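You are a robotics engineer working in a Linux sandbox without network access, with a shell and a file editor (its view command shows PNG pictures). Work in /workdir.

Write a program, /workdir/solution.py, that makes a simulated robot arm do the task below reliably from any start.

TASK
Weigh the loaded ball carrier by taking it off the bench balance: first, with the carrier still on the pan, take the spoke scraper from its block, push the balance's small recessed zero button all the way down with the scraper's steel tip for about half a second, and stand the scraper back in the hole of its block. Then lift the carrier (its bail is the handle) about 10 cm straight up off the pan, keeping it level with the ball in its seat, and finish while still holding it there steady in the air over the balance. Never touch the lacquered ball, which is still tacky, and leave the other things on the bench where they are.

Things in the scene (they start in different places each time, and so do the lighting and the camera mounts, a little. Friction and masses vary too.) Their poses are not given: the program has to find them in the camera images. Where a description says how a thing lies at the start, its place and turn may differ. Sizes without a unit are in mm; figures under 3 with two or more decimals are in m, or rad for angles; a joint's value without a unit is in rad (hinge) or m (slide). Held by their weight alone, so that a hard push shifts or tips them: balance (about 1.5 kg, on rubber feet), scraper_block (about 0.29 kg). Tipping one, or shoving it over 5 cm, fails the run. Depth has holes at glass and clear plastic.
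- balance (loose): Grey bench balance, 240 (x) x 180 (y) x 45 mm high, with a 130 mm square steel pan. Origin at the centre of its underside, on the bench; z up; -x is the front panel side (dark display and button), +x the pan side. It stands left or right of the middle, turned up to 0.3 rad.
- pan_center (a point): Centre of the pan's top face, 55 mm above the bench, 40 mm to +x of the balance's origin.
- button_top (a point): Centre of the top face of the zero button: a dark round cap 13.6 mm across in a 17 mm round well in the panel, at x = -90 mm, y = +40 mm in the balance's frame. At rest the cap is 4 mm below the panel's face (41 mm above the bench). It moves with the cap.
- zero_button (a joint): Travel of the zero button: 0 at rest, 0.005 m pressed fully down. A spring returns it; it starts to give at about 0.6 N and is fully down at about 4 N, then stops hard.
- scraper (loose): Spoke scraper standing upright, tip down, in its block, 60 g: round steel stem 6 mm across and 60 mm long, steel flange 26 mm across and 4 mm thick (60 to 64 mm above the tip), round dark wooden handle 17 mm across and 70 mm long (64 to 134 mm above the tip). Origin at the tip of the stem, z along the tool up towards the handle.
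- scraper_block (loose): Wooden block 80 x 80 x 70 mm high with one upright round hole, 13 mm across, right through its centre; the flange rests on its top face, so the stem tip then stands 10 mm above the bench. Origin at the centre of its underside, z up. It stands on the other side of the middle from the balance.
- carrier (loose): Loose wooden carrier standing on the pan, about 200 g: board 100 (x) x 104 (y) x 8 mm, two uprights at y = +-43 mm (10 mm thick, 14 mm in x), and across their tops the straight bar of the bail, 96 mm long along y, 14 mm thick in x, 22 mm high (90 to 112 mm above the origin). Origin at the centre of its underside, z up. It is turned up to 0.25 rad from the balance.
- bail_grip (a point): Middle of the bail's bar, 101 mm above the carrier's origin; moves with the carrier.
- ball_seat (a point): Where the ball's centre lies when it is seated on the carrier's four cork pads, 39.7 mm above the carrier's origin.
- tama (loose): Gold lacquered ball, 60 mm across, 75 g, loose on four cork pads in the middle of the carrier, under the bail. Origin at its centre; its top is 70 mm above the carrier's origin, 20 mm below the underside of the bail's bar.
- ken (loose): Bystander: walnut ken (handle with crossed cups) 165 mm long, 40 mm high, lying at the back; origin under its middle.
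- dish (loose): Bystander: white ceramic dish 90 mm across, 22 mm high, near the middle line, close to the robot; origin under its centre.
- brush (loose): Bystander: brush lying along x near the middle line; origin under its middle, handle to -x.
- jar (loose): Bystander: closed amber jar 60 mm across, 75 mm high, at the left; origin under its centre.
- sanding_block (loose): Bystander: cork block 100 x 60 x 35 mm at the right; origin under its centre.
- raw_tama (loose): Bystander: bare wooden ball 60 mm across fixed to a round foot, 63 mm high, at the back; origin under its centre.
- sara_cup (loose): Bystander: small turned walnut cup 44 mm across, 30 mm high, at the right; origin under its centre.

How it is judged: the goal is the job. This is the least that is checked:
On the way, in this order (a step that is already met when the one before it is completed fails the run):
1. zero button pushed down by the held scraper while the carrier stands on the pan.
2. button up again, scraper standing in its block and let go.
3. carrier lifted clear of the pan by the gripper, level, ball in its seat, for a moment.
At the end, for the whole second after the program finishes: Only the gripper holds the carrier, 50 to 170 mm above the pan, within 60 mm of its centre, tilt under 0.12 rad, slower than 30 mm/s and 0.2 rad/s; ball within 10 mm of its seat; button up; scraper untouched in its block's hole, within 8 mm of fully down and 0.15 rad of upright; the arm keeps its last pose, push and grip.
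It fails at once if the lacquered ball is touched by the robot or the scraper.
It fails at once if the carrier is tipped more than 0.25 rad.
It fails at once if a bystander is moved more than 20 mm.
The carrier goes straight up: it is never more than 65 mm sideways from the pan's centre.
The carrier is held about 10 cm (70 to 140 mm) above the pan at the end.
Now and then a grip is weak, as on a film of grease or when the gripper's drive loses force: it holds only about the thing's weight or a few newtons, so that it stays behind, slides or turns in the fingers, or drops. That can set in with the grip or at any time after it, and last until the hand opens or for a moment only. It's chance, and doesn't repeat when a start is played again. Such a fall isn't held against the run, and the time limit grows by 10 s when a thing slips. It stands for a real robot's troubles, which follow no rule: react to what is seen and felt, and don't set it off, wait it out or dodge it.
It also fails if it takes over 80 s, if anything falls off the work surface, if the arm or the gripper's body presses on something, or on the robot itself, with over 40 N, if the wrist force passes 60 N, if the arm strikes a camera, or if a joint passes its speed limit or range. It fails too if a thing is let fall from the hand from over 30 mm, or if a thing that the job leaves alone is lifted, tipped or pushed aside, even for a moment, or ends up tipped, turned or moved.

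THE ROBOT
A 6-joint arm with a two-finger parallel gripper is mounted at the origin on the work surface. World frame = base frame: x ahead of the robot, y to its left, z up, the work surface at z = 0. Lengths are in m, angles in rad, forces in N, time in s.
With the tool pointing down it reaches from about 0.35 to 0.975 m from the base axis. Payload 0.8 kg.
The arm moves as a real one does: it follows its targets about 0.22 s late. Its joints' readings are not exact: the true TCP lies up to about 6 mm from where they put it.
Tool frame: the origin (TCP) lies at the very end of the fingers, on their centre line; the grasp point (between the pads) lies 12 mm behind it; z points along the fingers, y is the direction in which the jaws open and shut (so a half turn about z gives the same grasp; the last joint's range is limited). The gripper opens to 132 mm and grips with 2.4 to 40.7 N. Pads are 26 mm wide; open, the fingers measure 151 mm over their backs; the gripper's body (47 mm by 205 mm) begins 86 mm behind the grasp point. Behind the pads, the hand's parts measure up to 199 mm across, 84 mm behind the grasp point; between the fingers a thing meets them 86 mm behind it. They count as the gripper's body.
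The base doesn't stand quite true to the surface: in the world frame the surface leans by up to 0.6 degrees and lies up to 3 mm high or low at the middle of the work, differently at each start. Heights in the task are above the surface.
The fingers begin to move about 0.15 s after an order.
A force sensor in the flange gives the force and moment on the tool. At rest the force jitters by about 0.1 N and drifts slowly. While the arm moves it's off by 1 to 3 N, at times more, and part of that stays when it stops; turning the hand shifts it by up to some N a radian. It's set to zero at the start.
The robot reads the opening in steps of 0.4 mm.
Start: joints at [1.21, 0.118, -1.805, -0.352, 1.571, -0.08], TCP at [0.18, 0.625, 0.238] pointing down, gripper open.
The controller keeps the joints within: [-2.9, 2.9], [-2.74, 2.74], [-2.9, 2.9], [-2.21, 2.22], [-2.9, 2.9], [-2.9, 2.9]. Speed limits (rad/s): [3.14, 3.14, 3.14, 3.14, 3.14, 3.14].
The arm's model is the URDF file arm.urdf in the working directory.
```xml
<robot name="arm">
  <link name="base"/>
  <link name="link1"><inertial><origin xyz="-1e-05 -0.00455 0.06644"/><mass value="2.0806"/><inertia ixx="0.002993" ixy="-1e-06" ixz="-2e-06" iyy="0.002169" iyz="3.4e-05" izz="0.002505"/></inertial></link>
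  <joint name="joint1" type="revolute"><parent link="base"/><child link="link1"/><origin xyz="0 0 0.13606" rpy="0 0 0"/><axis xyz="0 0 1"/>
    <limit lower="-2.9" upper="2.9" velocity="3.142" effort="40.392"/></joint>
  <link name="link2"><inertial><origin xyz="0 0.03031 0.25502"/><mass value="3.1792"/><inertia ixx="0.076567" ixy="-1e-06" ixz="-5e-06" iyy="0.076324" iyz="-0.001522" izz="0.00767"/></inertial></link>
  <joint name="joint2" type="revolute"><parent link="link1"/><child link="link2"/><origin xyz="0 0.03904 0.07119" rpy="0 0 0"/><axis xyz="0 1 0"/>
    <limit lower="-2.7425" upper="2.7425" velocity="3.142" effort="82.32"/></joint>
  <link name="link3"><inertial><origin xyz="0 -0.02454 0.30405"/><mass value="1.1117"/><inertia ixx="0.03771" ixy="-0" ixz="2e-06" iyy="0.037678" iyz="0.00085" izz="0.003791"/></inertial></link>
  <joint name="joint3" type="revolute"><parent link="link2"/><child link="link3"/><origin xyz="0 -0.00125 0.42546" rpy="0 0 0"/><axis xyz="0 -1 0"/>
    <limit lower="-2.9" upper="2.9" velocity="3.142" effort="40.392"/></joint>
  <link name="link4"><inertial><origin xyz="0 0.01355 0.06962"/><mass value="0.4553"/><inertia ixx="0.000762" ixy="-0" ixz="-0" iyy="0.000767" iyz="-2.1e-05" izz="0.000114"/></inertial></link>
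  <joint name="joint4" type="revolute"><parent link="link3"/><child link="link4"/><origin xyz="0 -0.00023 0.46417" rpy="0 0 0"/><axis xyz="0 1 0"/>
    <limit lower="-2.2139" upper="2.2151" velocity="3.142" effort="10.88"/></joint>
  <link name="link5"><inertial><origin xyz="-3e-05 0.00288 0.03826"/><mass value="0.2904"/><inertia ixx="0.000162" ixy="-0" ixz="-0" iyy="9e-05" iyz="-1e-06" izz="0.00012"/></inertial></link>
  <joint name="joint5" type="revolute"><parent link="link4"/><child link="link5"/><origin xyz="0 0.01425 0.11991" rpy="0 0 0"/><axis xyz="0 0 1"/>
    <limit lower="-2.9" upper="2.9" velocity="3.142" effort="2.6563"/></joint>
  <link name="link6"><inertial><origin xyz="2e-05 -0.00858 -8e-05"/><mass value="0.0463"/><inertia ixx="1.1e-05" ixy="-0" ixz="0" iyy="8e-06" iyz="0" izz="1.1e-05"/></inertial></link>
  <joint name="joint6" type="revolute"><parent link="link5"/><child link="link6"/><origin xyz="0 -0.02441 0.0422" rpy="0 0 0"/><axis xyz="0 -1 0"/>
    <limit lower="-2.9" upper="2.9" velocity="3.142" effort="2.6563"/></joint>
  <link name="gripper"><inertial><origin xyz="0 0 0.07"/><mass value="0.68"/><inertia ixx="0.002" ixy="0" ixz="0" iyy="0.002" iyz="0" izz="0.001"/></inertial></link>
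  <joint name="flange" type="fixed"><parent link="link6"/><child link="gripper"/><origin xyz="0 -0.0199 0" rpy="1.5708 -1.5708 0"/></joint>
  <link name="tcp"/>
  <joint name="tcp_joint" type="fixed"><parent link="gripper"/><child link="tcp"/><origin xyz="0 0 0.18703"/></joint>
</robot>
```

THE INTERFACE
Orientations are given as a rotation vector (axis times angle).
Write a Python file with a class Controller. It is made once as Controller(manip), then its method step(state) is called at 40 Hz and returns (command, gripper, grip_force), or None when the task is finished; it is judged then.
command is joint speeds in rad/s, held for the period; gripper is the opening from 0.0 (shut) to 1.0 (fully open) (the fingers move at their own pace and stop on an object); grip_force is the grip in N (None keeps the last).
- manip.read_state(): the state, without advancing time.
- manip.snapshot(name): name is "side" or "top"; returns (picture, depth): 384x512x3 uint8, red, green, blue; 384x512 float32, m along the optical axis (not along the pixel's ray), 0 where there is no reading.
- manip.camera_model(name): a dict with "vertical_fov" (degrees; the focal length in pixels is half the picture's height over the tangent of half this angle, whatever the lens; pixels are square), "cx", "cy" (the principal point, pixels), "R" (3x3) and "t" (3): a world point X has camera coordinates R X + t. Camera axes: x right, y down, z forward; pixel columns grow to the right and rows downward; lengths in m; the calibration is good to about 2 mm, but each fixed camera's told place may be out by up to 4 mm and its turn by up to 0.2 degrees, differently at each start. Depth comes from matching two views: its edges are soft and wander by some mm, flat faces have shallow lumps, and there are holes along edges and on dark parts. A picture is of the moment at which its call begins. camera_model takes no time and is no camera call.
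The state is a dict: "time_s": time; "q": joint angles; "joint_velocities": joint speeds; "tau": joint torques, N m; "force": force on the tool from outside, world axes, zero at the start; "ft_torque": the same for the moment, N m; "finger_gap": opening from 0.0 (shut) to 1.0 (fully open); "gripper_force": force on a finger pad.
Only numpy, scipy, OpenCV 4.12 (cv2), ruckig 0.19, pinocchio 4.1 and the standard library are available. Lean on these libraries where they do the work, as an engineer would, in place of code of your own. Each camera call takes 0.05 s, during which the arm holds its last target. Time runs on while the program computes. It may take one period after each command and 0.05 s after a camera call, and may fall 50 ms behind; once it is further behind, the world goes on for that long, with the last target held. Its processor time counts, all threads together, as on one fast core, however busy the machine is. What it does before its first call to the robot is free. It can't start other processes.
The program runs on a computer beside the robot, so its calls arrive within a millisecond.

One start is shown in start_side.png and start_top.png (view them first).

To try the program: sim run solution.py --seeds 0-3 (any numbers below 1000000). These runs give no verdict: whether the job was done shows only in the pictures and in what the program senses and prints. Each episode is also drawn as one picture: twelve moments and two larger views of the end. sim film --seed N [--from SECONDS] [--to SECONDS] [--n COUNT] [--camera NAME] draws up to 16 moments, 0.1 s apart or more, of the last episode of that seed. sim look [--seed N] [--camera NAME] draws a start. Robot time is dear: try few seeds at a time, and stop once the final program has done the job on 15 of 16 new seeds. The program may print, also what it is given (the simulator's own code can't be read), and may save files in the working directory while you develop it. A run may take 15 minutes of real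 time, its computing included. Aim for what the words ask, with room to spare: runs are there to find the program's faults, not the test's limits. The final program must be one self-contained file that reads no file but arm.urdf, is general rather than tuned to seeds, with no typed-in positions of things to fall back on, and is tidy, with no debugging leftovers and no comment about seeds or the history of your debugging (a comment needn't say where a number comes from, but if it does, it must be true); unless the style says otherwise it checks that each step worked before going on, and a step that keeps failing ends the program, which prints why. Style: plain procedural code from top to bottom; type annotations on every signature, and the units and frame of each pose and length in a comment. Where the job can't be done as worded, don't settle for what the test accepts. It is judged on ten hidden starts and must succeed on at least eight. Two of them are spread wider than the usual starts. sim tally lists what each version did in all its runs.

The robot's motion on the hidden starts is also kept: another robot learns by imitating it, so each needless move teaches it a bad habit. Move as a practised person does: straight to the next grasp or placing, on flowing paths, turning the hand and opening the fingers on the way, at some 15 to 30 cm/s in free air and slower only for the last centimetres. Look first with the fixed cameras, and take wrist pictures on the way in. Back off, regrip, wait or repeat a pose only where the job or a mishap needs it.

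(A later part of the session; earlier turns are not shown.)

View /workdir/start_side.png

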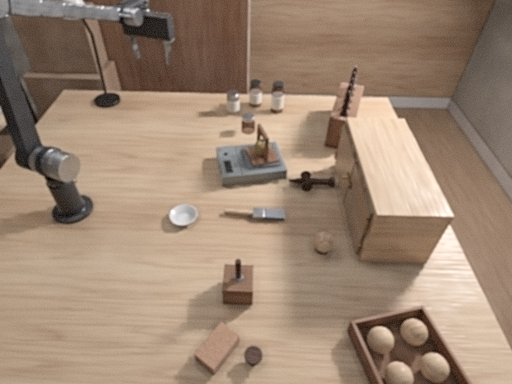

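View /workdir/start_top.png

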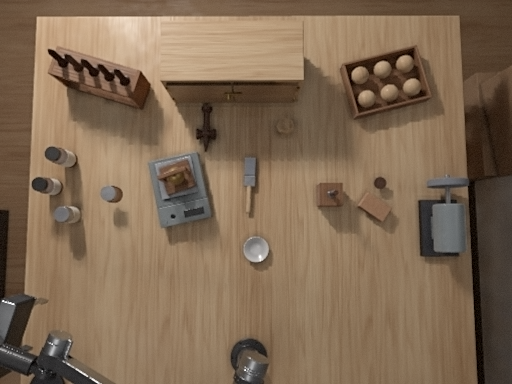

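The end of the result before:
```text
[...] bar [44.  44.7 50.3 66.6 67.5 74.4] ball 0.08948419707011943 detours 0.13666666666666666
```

```bash
cd /workdir && sed -n 1,640p solution.py
```

```bash
cd /workdir && sim tally; ls
```

```text
"""Zero a bench balance with the spoke scraper, then lift the ball carrier off its pan.

Lengths are in m, angles in rad, forces in N and times in s. Three frames are used:
  arm frame    the base frame as the joint readings and the URDF give it;
  scene frame  the base frame as the cameras give it, some mm off the arm frame;
  tool frame   origin at the TCP, z along the fingers, y along the jaws' travel.
The gripper's body is located in the pictures above the block and above the button, which
gives the shift from the arm frame to the scene frame at each of the two places.
"""

from collections import deque
from dataclasses import dataclass, field, replace
from typing import Any, Callable, Generator

import cv2
import numpy as np
import pinocchio as pin
import ruckig
from scipy import ndimage
from scipy.optimize import least_squares

Array = np.ndarray
Leg = tuple[Array, float, float]  # TCP goal (m, scene frame), speed (m/s), blend (m)
Steps = Generator[None, None, Any]  # a routine that yields once per control period

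# Robot
PERIOD = 0.025
START_JOINTS = np.array([1.21, 0.118, -1.805, -0.352, 1.571, -0.08])
JOINT_SPEED = 2.2  # rad/s
JOINT_RANGE = np.array([2.8, 2.6, 2.8, 2.1, 2.8, 2.8])  # rad either way, short of the limits
FULL_OPENING = 0.132
WORK_OPENING = 0.054
GRIP_FORCE = 28.0
HARD_GRIP_FORCE = 40.0  # once the pads are felt to lose their force
PAD_WIDTH = 0.026
TRAVEL_SPEED = 0.30  # m/s
NEAR_SPEED = 0.15  # m/s
TURN_SPEED = 1.2  # rad/s
ACCELERATION = 0.7  # m/s^2
SWING_ACCELERATION = 0.42  # m/s^2, for long moves, in which the base joint's play would jolt the hand
JERK = 5.0  # m/s^3
LIFT_LEAN = 0.005  # outwards; joint friction draws the hand in by about this as it starts to rise
# Visible outline of the gripper's body and of its grey lid, two corners each, tool frame
BODY = np.array([[-0.0225, -0.099, -0.186], [0.0225, 0.099, -0.106]])
LID = np.array([[-0.0192, -0.097, -0.186], [0.0192, 0.097, -0.186]])

# Things: heights above the bench
PANEL_HEIGHT = 0.045
BUTTON_DOWN_HEIGHT = 0.036
PAN_HEIGHT = 0.055
BLOCK_HEIGHT = 0.070
STANDING_TIP_HEIGHT = 0.010
BUTTON_ON_BALANCE = np.array([-0.090, 0.040, 0.0])  # balance frame
PAN_ON_BALANCE = np.array([0.040, 0.0, 0.0])  # balance frame
HANDLE_WIDTH = 0.017
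FLANGE_TOP = 0.064  # above the scraper's tip
BAIL_WIDTH = 0.014

# Plan
SCRAPER_GRIP = 0.074  # TCP above the scraper's tip
FALLEN_GRIP = 0.090  # the same when it is picked up lying
BAIL_GRIP = 0.090  # TCP above the carrier's underside
CRUISE_HEIGHT = 0.205  # empty hand's TCP above the bench, clear of the bail and the handle
BUTTON_LOOK_HEIGHT = 0.100  # held tip above the bench, before the descent to the button
HOLE_LOOK_HEIGHT = 0.115  # held tip above the bench, over the block
CARRIER_LIFT = 0.100
TURNING_HEIGHT = 0.270  # TCP above the bench while a fallen scraper is turned upright
FINGERTIP_CLEARANCE = 0.001  # above the surface, when taking a fallen scraper
PRESS_FORCE = 7.0
PRESS_TIME = 0.3  # counted at full force; the arm's lag in letting off adds about 0.3 s
TRIES = 4
# Aims tried in turn after a miss: x, y in the scene frame; mostly along y, where the side camera sees least
NUDGES = 0.001 * np.array([(0, 0), (0, 4.5), (0, -4.5), (4, 0), (-4, 0), (0, 9), (0, -9), (4, 5), (-4, -5)])

# Height map of the bench, scene frame
MAP_CORNER = np.array([0.12, -0.64])
MAP_CELL = 0.004
MAP_SHAPE = (195, 320)

X_AXIS, Y_AXIS, UP = np.eye(3)
CIRCLE = np.array([[np.cos(a), np.sin(a), 0.0] for a in np.arange(16) * np.pi / 8])
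CUBE = np.array([[i, j, k] for i in (0, 1) for j in (0, 1) for k in (0, 1)], dtype=float)
EDGE_SOFTNESS = 0.9  # pixels

MODEL = pin.buildModelFromUrdf("arm.urdf")
DATA = MODEL.createData()
TCP = MODEL.getFrameId("tcp")


class Failure(Exception):
    """The job cannot go on; the message says why."""


class Dropped(Exception):
    """The scraper is no longer between the fingers."""


@dataclass
class Camera:
    name: str
    focal: float  # pixels
    centre: Array  # pixels
    rotation: Array  # scene frame to camera frame
    translation: Array  # m, camera frame
    depth_scale: float = 1.0
    background: Array = field(default_factory=lambda: np.zeros(0))  # first picture, without the scraper


@dataclass
class Shot:
    picture: Array
    depth: Array  # m
    joints: Array  # rad, at the picture's moment


@dataclass
class Scene:
    """What the cameras have found; all in m and rad, scene frame."""

    top: Camera
    side: Camera
    bench: Array  # (a, b, c) of the surface z = a x + b y + c
    heights: Array  # height map at the start, above the bench
    balance: Array  # x, y, yaw
    button: Array  # x, y
    carrier: Array  # x, y, yaw
    hole: Array  # x, y of the block's hole
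    handle_contrast: float  # of the standing scraper in the first side picture
    block_shift: Array = field(default_factory=lambda: np.zeros(3))  # scene minus arm frame, at the block
    balance_shift: Array = field(default_factory=lambda: np.zeros(3))  # the same at the balance


@dataclass
class Hold:
    """How the scraper sits in the hand, tool frame."""

    tip: Array  # m
    axis: Array  # unit vector from the tip towards the handle


@dataclass
class Rig:
    """The robot's latest readings and what it is being told to do."""

    manip: Any
    state: dict
    joints: Array  # rad, the servo's target
    position: Array  # m, wanted TCP, arm frame
    rotation: Array  # wanted tool orientation, arm frame
    opening: float = FULL_OPENING  # m
    grip_force: float = GRIP_FORCE  # N
    holding: bool = False
    shift: Array = field(default_factory=lambda: np.zeros(3))  # m, scene frame minus arm frame
    lifts: deque = field(default_factory=lambda: deque(maxlen=8))  # N, latest upward forces


# ---------------------------------------------------------------- geometry


def turn(yaw: float) -> Array:
    return pin.exp3(UP * yaw)


def pointing_down(yaw: float) -> Array:
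    """Tool orientation with the fingers down and the jaws travelling at `yaw` from x."""
    return turn(yaw) @ np.column_stack([Y_AXIS, X_AXIS, -UP])


def on_bench(bench: Array, place: Array, height: float) -> Array:
    """The point `height` above the bench at `place` (x, y, ...), scene frame."""
    return np.array([place[0], place[1], bench[:2] @ place[:2] + bench[2] + height])


def box(origin: Array, rotation: Array, corners: Any) -> Array:
    """Vertices of a box given by two opposite corners in the frame (origin, rotation)."""
    low, high = np.asarray(corners)
    return origin + (low + CUBE * (high - low)) @ rotation.T


def rod(origin: Array, width: float, start: float = 0.0, end: float = 0.0, axis: Array = UP) -> Array:
    """Vertices of a cylinder that runs from `start` to `end` along `axis` from `origin`."""
    ring = CIRCLE @ pin.Quaternion.FromTwoVectors(UP, axis).matrix().T * width / 2
    return origin + np.vstack([ring + axis * start, ring + axis * end])


def scraper_solids(tip: Array, axis: Array = UP) -> list[Array]:
    """Handle (less its shiny end), flange and stem, in the order in which they hide each other."""
    return [
        rod(tip, 0.016, 0.061, 0.126, axis),
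        rod(tip, 0.026, 0.060, 0.064, axis),
        rod(tip, 0.006, 0.0, 0.060, axis),
    ]


def block_solid(bench: Array, pose: Array) -> Array:
    return box(on_bench(bench, pose, 0.0), turn(pose[2]), [(-0.04, -0.04, 0.0), (0.04, 0.04, BLOCK_HEIGHT)])


def carrier_solids(origin: Array, yaw: float) -> list[Array]:
    """Bar, both uprights and board."""
    parts = [
        [(-0.007, -0.048, 0.090), (0.007, 0.048, 0.112)],
        [(-0.007, -0.048, 0.008), (0.007, -0.038, 0.090)],
        [(-0.007, 0.038, 0.008), (0.007, 0.048, 0.090)],
        [(-0.050, -0.052, 0.0), (0.050, 0.052, 0.008)],
    ]
    return [box(origin, turn(yaw), corners) for corners in parts]


def tool_pose(joints: Array) -> tuple[Array, Array]:
    """TCP position and tool orientation, arm frame."""
    pin.framesForwardKinematics(MODEL, DATA, joints)
    pose = DATA.oMf[TCP]
    return pose.translation.copy(), pose.rotation.copy()


def solve_joints(joints: Array, position: Array, rotation: Array) -> Array:
    """The joint angles nearest to `joints` that give this tool pose (arm frame)."""
    for _ in range(40):
        now, facing = tool_pose(joints)
        error = np.r_[position - now, pin.log3(rotation @ facing.T)]
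        if np.abs(error).max() < 1e-6:
            break
        jacobian = pin.computeFrameJacobian(MODEL, DATA, joints, TCP, pin.LOCAL_WORLD_ALIGNED)
        change = np.linalg.solve(jacobian.T @ jacobian + 1e-6 * np.eye(6), jacobian.T @ error)
        joints = joints + change / max(1.0, np.abs(change).max() / 0.3)
    return joints


# ---------------------------------------------------------------- fitting solids to pictures


def make_camera(manip: Any, name: str) -> Camera:
    model = manip.camera_model(name)
    focal = 192.0 / np.tan(np.radians(model["vertical_fov"]) / 2)
    return Camera(name, focal, np.array([model["cx"], model["cy"]]), np.array(model["R"]), np.array(model["t"]))


def project(camera: Camera, points: Array) -> Array:
    """Pixel (column, row) of points in the scene frame."""
    local = points @ camera.rotation.T + camera.translation
    return camera.focal * local[..., :2] / local[..., 2:] + camera.centre


def point_cloud(camera: Camera, depth: Array) -> Array:
    """All depth readings as points in the scene frame."""
    rows, columns = np.nonzero(depth)
    rays = np.c_[(np.c_[columns, rows] - camera.centre) / camera.focal, np.ones(len(rows))]
    return (rays * depth[rows, columns, None] * camera.depth_scale - camera.translation) @ camera.rotation


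def inset(camera: Camera, solid: Array, pixels: Array) -> Array:
    """How many pixels inside the outline of a convex solid each pixel lies (negative outside)."""
    hull = cv2.convexHull(project(camera, solid).astype(np.float32))[:, 0].astype(float)
    edges = np.roll(hull, -1, axis=0) - hull
    lengths = np.hypot(*edges.T)
    real = lengths > 1e-2
    normals = edges[real, ::-1] * (-1, 1) / lengths[real, None]
    return (normals @ pixels.T - (hull[real] * normals).sum(axis=1)[:, None]).min(axis=0)


def pixels_on(camera: Camera, solid: Array, margin: float = 0.0) -> Array:
    """The pixels (column, row) within a convex solid's outline, widened by `margin` pixels."""
    outline = project(camera, solid)
    low = np.maximum(outline.min(axis=0) - margin, 0).astype(int)
    high = np.minimum(outline.max(axis=0) + margin + 2, (512, 384)).astype(int)
    pixels = np.mgrid[low[0]:high[0], low[1]:high[1]].reshape(2, -1).T
    return pixels[inset(camera, solid, pixels) > -margin]


def coverage(camera: Camera, solids: list[Array], pixels: Array) -> Array:
    """Each pixel's share of each solid (given front to back) and, last, of the background."""
    shares, free = [], np.ones(len(pixels))
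    for solid in solids:
        cover = 0.5 + 0.5 * np.tanh(inset(camera, solid, pixels) / EDGE_SOFTNESS)
        shares.append(cover * free)
        free = free * (1 - cover)
    return np.column_stack(shares + [free])


def unexplained(shares: Array, values: Array) -> Array:
    """What is left of `values` once each layer has been given its best flat colour."""
    normal = shares.T @ shares + 1e-3 * np.eye(shares.shape[1])
    return values - shares @ np.linalg.solve(normal, shares.T @ values)


def misfit_on_plain(camera: Camera, picture: Array, solids: list[Array], pixels: Array) -> Array:
    """Residual of flat-coloured solids in front of a flat-coloured background."""
    values = picture[pixels[:, 1], pixels[:, 0]].astype(float)
    return unexplained(coverage(camera, solids, pixels), values).ravel()


def misfit_on_background(camera: Camera, picture: Array, solids: list[Array], pixels: Array) -> Array:
    """Residual of flat-coloured solids in front of the known background, at any brightness."""
    shares = coverage(camera, solids, pixels)
    behind = shares[:, -1:] * camera.background[pixels[:, 1], pixels[:, 0]]
    seen, behind = np.hsplit(unexplained(shares[:, :-1], np.c_[picture[pixels[:, 1], pixels[:, 0]], behind]), 2)
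    return (seen - behind * (seen * behind).sum() / (behind * behind).sum()).ravel()


def best_of(misfit: Callable[[Array], Array], candidates: Any) -> Array:
    return np.array(min(candidates, key=lambda candidate: np.sum(misfit(np.array(candidate)) ** 2)))


def refine(misfit: Callable[[Array], Array], guess: Array, scale: Any = 0.002) -> Array:
    """Robust least squares from `guess`; `scale` is a small step in each parameter."""
    result = least_squares(
        lambda steps: misfit(guess + (steps - 1) * scale), np.ones(len(guess)),
        diff_step=0.05, loss="soft_l1", f_scale=10.0, max_nfev=8, xtol=2e-2, ftol=1e-3,
    )
    return guess + (result.x - 1) * scale


def grid(reach: float, count: int) -> list[Array]:
    steps = np.linspace(-reach, reach, count)
    return [np.array([a, b]) for a in steps for b in steps]


def tint(picture: Array) -> Array:
    """Colour with the brightness divided out, so that shadows hardly show."""
    colour = picture.astype(float) + 1
    return 765 * colour / colour.sum(axis=2, keepdims=True)


# ---------------------------------------------------------------- finding the things


def fit_bench(cloud: Array) -> Array:
    points = cloud[::7]
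    points = points[(np.abs(points - (0.525, 0.0, 0.0)) < (0.275, 0.45, 0.03)).all(axis=1)]
    design = np.c_[points[:, :2], np.ones(len(points))]
    flat = np.ones(len(points), dtype=bool)
    for _ in range(4):
        bench = np.linalg.lstsq(design[flat], points[flat, 2], rcond=None)[0]
        flat = np.abs(design @ bench - points[:, 2]) < 0.008
    return bench


def height_map(cloud: Array, bench: Array) -> Array:
    """Height above the bench of each map cell; holes take their nearest neighbour's."""
    cells = np.round((cloud[:, :2] - MAP_CORNER) / MAP_CELL).astype(int)
    inside = ((cells >= 0) & (cells < MAP_SHAPE)).all(axis=1)
    above = cloud[inside, 2] - cloud[inside, :2] @ bench[:2] - bench[2]
    heights = np.full(MAP_SHAPE, -1.0, dtype=np.float32)
    np.maximum.at(heights, tuple(cells[inside].T), above.astype(np.float32))
    nearest = ndimage.distance_transform_edt(heights < -0.5, return_distances=False, return_indices=True)
    return heights[tuple(nearest)]


def height_at(heights: Array, points: Array) -> Array:
    """The height map's value under points of the scene frame."""
    cells = np.round((points[..., :2] - MAP_CORNER) / MAP_CELL).astype(int)
    cells = np.clip(cells, 0, np.array(MAP_SHAPE) - 1)
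    return heights[cells[..., 0], cells[..., 1]]


def find_box(heights: Array, name: str, size: tuple, core: tuple, yaws: Array) -> Array:
    """Rough x, y, yaw of a box of `size` with a raised square `core` (x, half width, height)."""
    reach = int((np.hypot(*size[:2]) / 2 + 0.025) / MAP_CELL)
    x, y = np.mgrid[-reach:reach + 1, -reach:reach + 1] * MAP_CELL
    capped = np.minimum(heights, np.float32(core[2]))
< truncated lines 362-365 >
...ize[1] / 2)
        shape = size[2] * np.clip(0.5 - outside / 0.012, 0, 1)
        shape[np.maximum(np.abs(along - core[0]), np.abs(across)) < core[1]] = core[2]
        mask = (outside < 0.018).astype(np.float32)
        errors = cv2.matchTemplate(capped, shape.astype(np.float32), cv2.TM_SQDIFF, mask=mask) / mask.sum()
        cell = np.array(np.unravel_index(errors.argmin(), errors.shape))
        matches.append((errors.min(), *(MAP_CORNER + (cell + reach) * MAP_CELL), yaw))
    error, *pose = min(matches)
    if error > (0.45 * size[2]) ** 2:
        raise Failure(f"the {name} is not to be seen on the bench")
    return np.array(pose)


def find_spot(camera: Camera, picture: Array, guess: Array, width: float, reach: float) -> Array | None:
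    """Centre of a dark level disc within `reach` of `guess` and at its height (scene frame), if one shows."""
    def disc(offset: Array) -> Array:
        return rod(guess + np.r_[offset, 0.0], width)

    def misfit(offset: Array) -> Array:
        return misfit_on_plain(camera, picture, [disc(offset)], pixels)

    def darkness(offset: Array) -> float:
        share = coverage(camera, [disc(offset)], pixels)[:, 0]
        grey = picture[pixels[:, 1], pixels[:, 0]].mean(axis=1)
        return 1 - np.average(grey, weights=share) / np.median(grey)

    pixels = pixels_on(camera, rod(guess, width + 2 * reach))
    offset = max(grid(reach, 7), key=darkness)
    pixels = pixels_on(camera, rod(guess + np.r_[offset, 0.0], width + 0.018))
    offset = refine(misfit, offset)
    return guess + np.r_[offset, 0.0] if darkness(offset) > 0.05 else None


def find_block(top: Camera, picture: Array, bench: Array, rough: Array) -> Array:
    """x, y, yaw of the block with the scraper standing in it, scene frame."""
    colours = tint(picture)
    pixels = pixels_on(top, block_solid(bench, rough), 5.0)

    def misfit(pose: Array) -> Array:
        scraper = scraper_solids(on_bench(bench, pose, STANDING_TIP_HEIGHT))[:2]
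        return misfit_on_plain(top, colours, scraper + [block_solid(bench, pose)], pixels)

    return refine(misfit, rough, np.array([0.002, 0.002, 0.04]))


def find_standing_scraper(side: Camera, picture: Array, bench: Array, place: Array) -> tuple[Array, float]:
    """x, y (scene frame) of the scraper standing near `place`, and how clearly its dark handle shows."""
    tip = on_bench(bench, place, STANDING_TIP_HEIGHT)

    def solids(offset: Array) -> list[Array]:
        return scraper_solids(tip + (offset[0], 0.0, offset[1]))[:2]

    def misfit(offset: Array) -> Array:
        return misfit_on_plain(side, picture, solids(offset), pixels)

    def darkness(offset: Array) -> float:
        grey = picture[pixels[:, 1], pixels[:, 0]].mean(axis=1)
        foot = tip + (offset[0], 0.0, offset[1])
        strips = [rod(foot + x * X_AXIS, 0.008, 0.082, 0.120) for x in (-0.013, 0.0, 0.013)]
        left, middle, right = (np.average(grey, weights=coverage(side, [strip], pixels)[:, 0]) for strip in strips)
        return 1 - 2 * middle / (left + right)

    pixels = pixels_on(side, rod(tip, 0.060, 0.062, 0.130))
    offset = max((np.array([x, 0.0]) for x in np.linspace(-0.014, 0.014, 11)), key=darkness)
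    pixels = pixels_on(side, rod(tip + offset[0] * X_AXIS, 0.034, 0.062, 0.130))
    offset = refine(misfit, offset)
    return place[:2] + (offset[0], 0.0), darkness(offset)


def find_carrier(top: Camera, picture: Array, bench: Array, balance: Array) -> Array:
    """x, y, yaw (scene frame) of the carrier: warm wood on the grey pan."""
    pan = on_bench(bench, balance[:2] + (turn(balance[2]) @ PAN_ON_BALANCE)[:2], PAN_HEIGHT)
    pixels = pixels_on(top, box(pan, turn(balance[2]), [(-0.072, -0.082, -0.005), (0.072, 0.082, -0.005)]))
    colours = tint(picture)[pixels[:, 1], pixels[:, 0]]
    warmth = np.clip(colours[:, 0] - colours[:, 2], 0, 100)

    def misfit(pose: Array) -> Array:
        free = coverage(top, carrier_solids(on_bench(bench, pose, PAN_HEIGHT), pose[2]), pixels)[:, -1]
        return unexplained(np.c_[free, 1 - free], warmth)

    pose = best_of(misfit, [(*pan[:2], balance[2] + yaw) for yaw in np.linspace(-0.4, 0.4, 7)])
    for _ in range(2):
        pose = refine(misfit, pose, np.array([0.002, 0.002, 0.04]))
    if misfit(pose).std() > 0.6 * warmth.std():
        raise Failure("the carrier is not to be seen standing on the pan")
    return pose


def match_carrier(scene: Scene, picture: Array, origin: Array, yaw: float) -> tuple[float, float]:
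    """Compare board and ball, expected at `origin`, with how they looked in the first side picture.

    Returns the likeness (1 at best) and how far they have sunk below `origin` (m, scene frame).
    """
    board = np.c_[grid(0.044, 23), np.full(23 * 23, 0.008)]
    ball = np.array([spot for spot in grid(0.028, 15) if np.hypot(*spot) < 0.028])
    ball = 0.0397 * UP + ball @ scene.side.rotation[:2]

    def looks(image: Array, place: Array, angle: float) -> Array:
        pixels = project(scene.side, place + np.vstack([board @ turn(angle).T, ball])).astype(np.float32)
        colours = np.log(cv2.remap(image, pixels[None], None, cv2.INTER_LINEAR)[0] + 5.0)
        colours -= colours.mean(axis=0)
        colours = (3 * colours - 2 * colours.mean(axis=1, keepdims=True)).ravel()
        return colours / np.linalg.norm(colours)

    first = looks(scene.side.background, on_bench(scene.bench, scene.carrier, PAN_HEIGHT), scene.carrier[2])
    return max(
        (float(looks(picture, origin + (x, 0.0, -sunk), yaw) @ first), float(sunk))
        for x in (-0.003, 0.0, 0.003) for sunk in np.arange(-4, 13) * 0.002
    )


def lying_scraper(scene: Scene, pose: Array) -> tuple[Array, Array]:
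    """Tip and axis (scene frame) of the scraper lying with its handle's middle at `pose` (x, y, yaw)."""
    along = turn(pose[2])[:, 0]
    tip, flange, butt = (on_bench(scene.bench, pose[:2] + along[:2] * s, 0.0) for s in (-0.099, -0.037, 0.035))
    for point, radius in ((tip, 0.003), (flange, 0.013), (butt, HANDLE_WIDTH / 2)):
        under = np.median(height_at(scene.heights, rod(point, 0.010)))
        point[2] += radius + (under - 0.002 if under > 0.012 else 0.0)
    flange[2] = max(flange[2], np.interp(0.062, (0.0, 0.134), (tip[2], butt[2])))
    axis = (butt - flange) / np.linalg.norm(butt - flange)
    return flange - 0.062 * axis, axis


def find_fallen_scraper(scene: Scene, shot: Shot) -> tuple[Array, Array]:
    """Tip and axis (scene frame) of the scraper, found as a dark bar that was not there at the start."""
    top = scene.top
    ground = np.moveaxis(np.indices(MAP_SHAPE), 0, -1) * MAP_CELL + MAP_CORNER
    level = ground @ scene.bench[:2] + scene.bench[2] + ndimage.median_filter(scene.heights, 3) + 0.010
    points = np.dstack([ground, level])
    pixels = project(top, points).astype(np.float32)
    change = np.log((shot.picture + 5.0) / (top.background + 5.0)).astype(np.float32)
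    change = cv2.remap(change, pixels, None, cv2.INTER_LINEAR)
    darkened = np.clip(1 - np.exp(change.mean(axis=2) - np.median(change)), 0, 1)
    depth = cv2.remap(shot.depth, pixels, None, cv2.INTER_NEAREST)
    under_arm = (depth > 0) & (depth < points @ top.rotation[2] + top.translation[2] - 0.12)
    free = ~ndimage.maximum_filter(under_arm, 13) & (ground[..., 0] > 0.27) & (np.abs(ground[..., 1]) < 0.5)

    x, y = np.mgrid[-10:11, -10:11] * MAP_CELL
    bars = []
    for yaw in np.arange(16) * np.pi / 16:
        along, across = np.abs(x * np.cos(yaw) + y * np.sin(yaw)), np.abs(y * np.cos(yaw) - x * np.sin(yaw))
        bar, flanks = (along < 0.034) & (across < 0.006), (along < 0.034) & (np.abs(across - 0.017) < 0.005)
        scores = cv2.filter2D(darkened, -1, bar / bar.sum() - flanks / flanks.sum()) * free
        bars.append((scores.max(), *ground[np.unravel_index(scores.argmax(), MAP_SHAPE)], yaw))
    score, *pose = max(bars)
    if score < 0.15:
        raise Failure("the fallen scraper is not to be seen")

    def stem_trace(way: Array) -> float:
        """How strongly a thin line shows where the stem would be."""
        strip = np.moveaxis(np.mgrid[-0.095:-0.054:0.004, -0.016:0.017:0.004], 0, -1) @ turn(way[2])[:2, :2].T
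        cells = ((way[:2] + strip - MAP_CORNER) / MAP_CELL)[..., ::-1].astype(np.float32)
        return float(np.abs(np.diff(cv2.remap(change, cells, None, cv2.INTER_LINEAR), 2, axis=1).mean(axis=0)).sum())

    def misfit(guess: Array) -> Array:
        return misfit_on_background(top, shot.picture, scraper_solids(*lying_scraper(scene, guess)), near)

    pose = max((np.array(pose), np.array(pose) + (0.0, 0.0, np.pi)), key=stem_trace)
    tip, axis = lying_scraper(scene, pose)
    near = pixels_on(top, rod(tip, 0.036, -0.005, 0.145, axis))
    return lying_scraper(scene, refine(misfit, pose, np.array([0.002, 0.002, 0.04])))


def paint_out(camera: Camera, picture: Array, solid: Array) -> Array:
    """The picture with a solid replaced by the colours around it."""
    mask = np.zeros(picture.shape[:2], dtype=np.uint8)
    mask[tuple(pixels_on(camera, solid, 2.0).T[::-1])] = 1
    return cv2.inpaint(np.ascontiguousarray(picture), mask, 2, cv2.INPAINT_NS)


def survey(manip: Any) -> Scene:
    """Find everything from one picture of each camera, and make the two agree on the button."""
    top, side = make_camera(manip, "top"), make_camera(manip, "side")
    top_picture, depth = manip.snapshot("top")
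    side_picture, _ = manip.snapshot("side")
    # The bench lies near z = 0, so most of its apparent offset is an error in the depth's scale.
    offset = on_bench(fit_bench(point_cloud(top, depth)), np.array([0.55, 0.0]), 0.0)[2]
    top.depth_scale = 1 + 0.7 * offset / np.linalg.norm(top.translation)
    cloud = point_cloud(top, depth)
    bench = fit_bench(cloud)
    heights = height_map(cloud, bench)

    balance = find_box(heights, "balance", (0.24, 0.18, PANEL_HEIGHT), (0.04, 0.06, 0.062), np.arange(-10, 11) * 0.06)
    guess = on_bench(bench, balance[:2] + (turn(balance[2]) @ BUTTON_ON_BALANCE)[:2], PANEL_HEIGHT - 0.001)
    button = find_spot(top, top_picture, guess, 0.016, 0.015)
    seen = None if button is None else find_spot(side, side_picture, button, 0.016, 0.021)
    if seen is None:
        raise Failure("the zero button is not to be seen in both pictures")
    side = replace(side, translation=side.translation + side.rotation @ (seen - button))
    carrier = find_carrier(top, top_picture, bench, balance)

    rough = find_box(heights, "block", (0.08, 0.08, BLOCK_HEIGHT), (0.0, 0.008, 0.1), np.arange(8) * np.pi / 16)
    hole, contrast = find_standing_scraper(side, side_picture, bench, find_block(top, top_picture, bench, rough))
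    if contrast < 0.08:
        raise Failure("the scraper is not to be seen standing in its block")
    standing = rod(on_bench(bench, hole, STANDING_TIP_HEIGHT), 0.026, 0.060, 0.136)
    top.background = paint_out(top, top_picture, standing)
    side.background = paint_out(side, side_picture, standing)
    return Scene(top, side, bench, heights, balance, button[:2], carrier, hole, contrast)


# ---------------------------------------------------------------- finding the hand and what it holds


def take_shot(rig: Rig, camera: Camera) -> Shot:
    joints = np.array(rig.manip.read_state()["q"])
    return Shot(*rig.manip.snapshot(camera.name), joints)


def body_pixels(camera: Camera, joints: Array, shift: Array, band: float) -> Array:
    """Pixels along the outline of the gripper's body, less those that wrist or fingers may cover."""
    position, rotation = tool_pose(joints)
    position += shift
    ball = np.vstack([CIRCLE, np.roll(CIRCLE, 1, axis=1), np.roll(CIRCLE, 2, axis=1)])
    forearm = np.vstack([DATA.oMi[4].translation + 0.040 * ball, DATA.oMi[6].translation + 0.032 * ball]) + shift
    hidden = [forearm, rod(position, 0.06, 0.187, 0.257, -rotation[:, 2])]
    body = box(position, rotation, BODY)
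    pixels = pixels_on(camera, body, band)
    keep = inset(camera, body, pixels) < band
    if camera.name == "top":
        keep |= np.abs(inset(camera, box(position, rotation, LID), pixels)) < band
    else:
        hidden.append(box(position, rotation, [(-0.03, -0.12, -0.21), (0.03, 0.12, -0.177)]))
        hidden.append(box(position, rotation, [(-0.03, -0.062, -0.125), (0.03, 0.062, -0.08)]))
    for solid in hidden:
        keep &= inset(camera, solid, pixels) < -1
    return pixels[keep]


def fit_body(camera: Camera, shot: Shot, shift: Array, band: float) -> Array:
    """`shift` corrected across the camera's view so that the body's outline fits the picture."""
    position, rotation = tool_pose(shot.joints)
    pixels = body_pixels(camera, shot.joints, shift, band)
    parts = [LID, BODY] if camera.name == "top" else [BODY]
    axes = np.array([X_AXIS, Y_AXIS if camera.name == "top" else UP])

    def misfit(offset: Array) -> Array:
        solids = [box(position + shift + offset @ axes, rotation, part) for part in parts]
        return misfit_on_background(camera, shot.picture, solids, pixels)

    return shift + refine(misfit, np.zeros(2)) @ axes


def fit_lid_height(top: Camera, shot: Shot, shift: Array) -> Array:
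    """`shift` with its z taken from the depth readings on the outer half of the body's lid."""
    position, rotation = tool_pose(shot.joints)
    outwards = np.sign(rotation[0, 1])
    patch = [(-0.012, 0.042 * outwards, LID[0, 2]), (0.012, 0.088 * outwards, LID[0, 2])]
    columns, rows = pixels_on(top, box(position + shift, rotation, patch)).T
    depth = np.zeros_like(shot.depth)
    depth[rows, columns] = shot.depth[rows, columns]
    errors = (point_cloud(top, depth) - position - shift) @ rotation[:, 2] - LID[0, 2]
    errors = errors[np.abs(errors) < 0.025]
    return shift - np.median(errors) * UP if len(errors) > 20 else shift


def body_stands_out(side: Camera, shot: Shot, shift: Array) -> bool:
    """Whether the black body has a light enough background for its outline to be trusted."""
    position, rotation = tool_pose(shot.joints)
    pixels = body_pixels(side, shot.joints, shift, 4.0)
    inside = inset(side, box(position + shift, rotation, BODY), pixels)
    grey = shot.picture[pixels[:, 1], pixels[:, 0]].mean(axis=1)
    return np.median(grey[inside > 1]) < 0.65 * np.percentile(grey[inside < -1], 30)


def locate_hand(rig: Rig, scene: Scene, top_shot: Shot, side_shot: Shot) -> None:
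    """Renew `rig.shift` from the top camera, then from the side camera if it sees the body well."""
    shift = fit_body(scene.top, top_shot, rig.shift, 6.0)
    shift = fit_body(scene.top, top_shot, fit_lid_height(scene.top, top_shot, shift), 3.0)
    if body_stands_out(scene.side, side_shot, shift):
        from_side = fit_body(scene.side, side_shot, shift, 4.0)
        if np.abs(from_side - shift).max() < 0.008:
            shift = np.array([from_side[0], shift[1], (from_side[2] + shift[2]) / 2])
    if np.linalg.norm(shift) > 0.03:
        raise Failure("the hand is not where the cameras should see it")
    rig.shift = shift
```

```text
versions 1-2: 10 runs
version 3, dev.py: 4 runs, on seeds 0-3; peak wrist force 13 N, highest fall 5 mm, largest shift of a thing to be left alone 0 mm
version 4, dev.py: 6 runs, on seeds 4-9; peak wrist force 13 N, highest fall 2 mm, largest shift of a thing to be left alone 0 mm
version 5, devA.py: 2 runs, on seeds 10-11; peak wrist force 11 N, highest fall 74 mm, largest shift of a thing to be left alone 2 mm
version 6, devB.py: 1 runs, on seeds 12; peak wrist force 11 N, highest fall 0 mm, largest shift of a thing to be left alone 0 mm
version 7, devC.py: 1 runs, on seeds 13; peak wrist force 14 N, highest fall 1 mm, largest shift of a thing to be left alone 0 mm
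version 8, grab1.py: 32 runs, on seeds 100-131; peak wrist force 3 N, highest fall 0 mm, largest shift of a thing to be left alone 0 mm
version 9, devA.py: 1 runs, on seeds 10; peak wrist force 2 N, highest fall 95 mm, largest shift of a thing to be left alone 0 mm
version 10, devD.py: 2 runs, on seeds 14-15; peak wrist force 13 N, highest fall 85 mm, largest shift of a thing to be left alone 2 mm
version 11, devE.py: 1 runs, on seeds 16; peak wrist force 20 N, highest fall 96 mm, largest shift of a thing to be left alone 2 mm
version 12, devA.py: 1 runs, on seeds 10; peak wrist force 2 N, highest fall 84 mm, largest shift of a thing to be left alone 0 mm
version 13, devD.py: 1 runs, on seeds 15; peak wrist force 29 N, highest fall 124 mm, largest shift of a thing to be left alone 0 mm
version 14, devE.py: 2 runs, on seeds 16-17; peak wrist force 13 N, highest fall 76 mm, largest shift of a thing to be left alone 5 mm
The program as it stands hasn't run.
arm.urdf
data
dev.py
devA.py
devB.py
devC.py
devD.py
devE.py
devtail.py
edit.py
edit2.py
edit3.py
edit4.py
edit5.py
edit6.py
edit7.py
edit8.py
edit9.py
ex.py
ex_tail.py
grab.py
grab1.py
id.py
id2.py
lg.py
mA.py
mB.py
mC.py
mD.py
off.py
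old
per.py
per2.py
pics
pl.py
rv.py
solution.py
start_side.png
start_top.png
starts
t1.py
t10.py
t11.py
t12.py
t13.py
t14.py
t15.py
t16.py
t17.py
t18.py
t2.py
t3.py
t4.py
t5.py
t6.py
t7.py
t8.py
t9.py
v.py
v2.py
```

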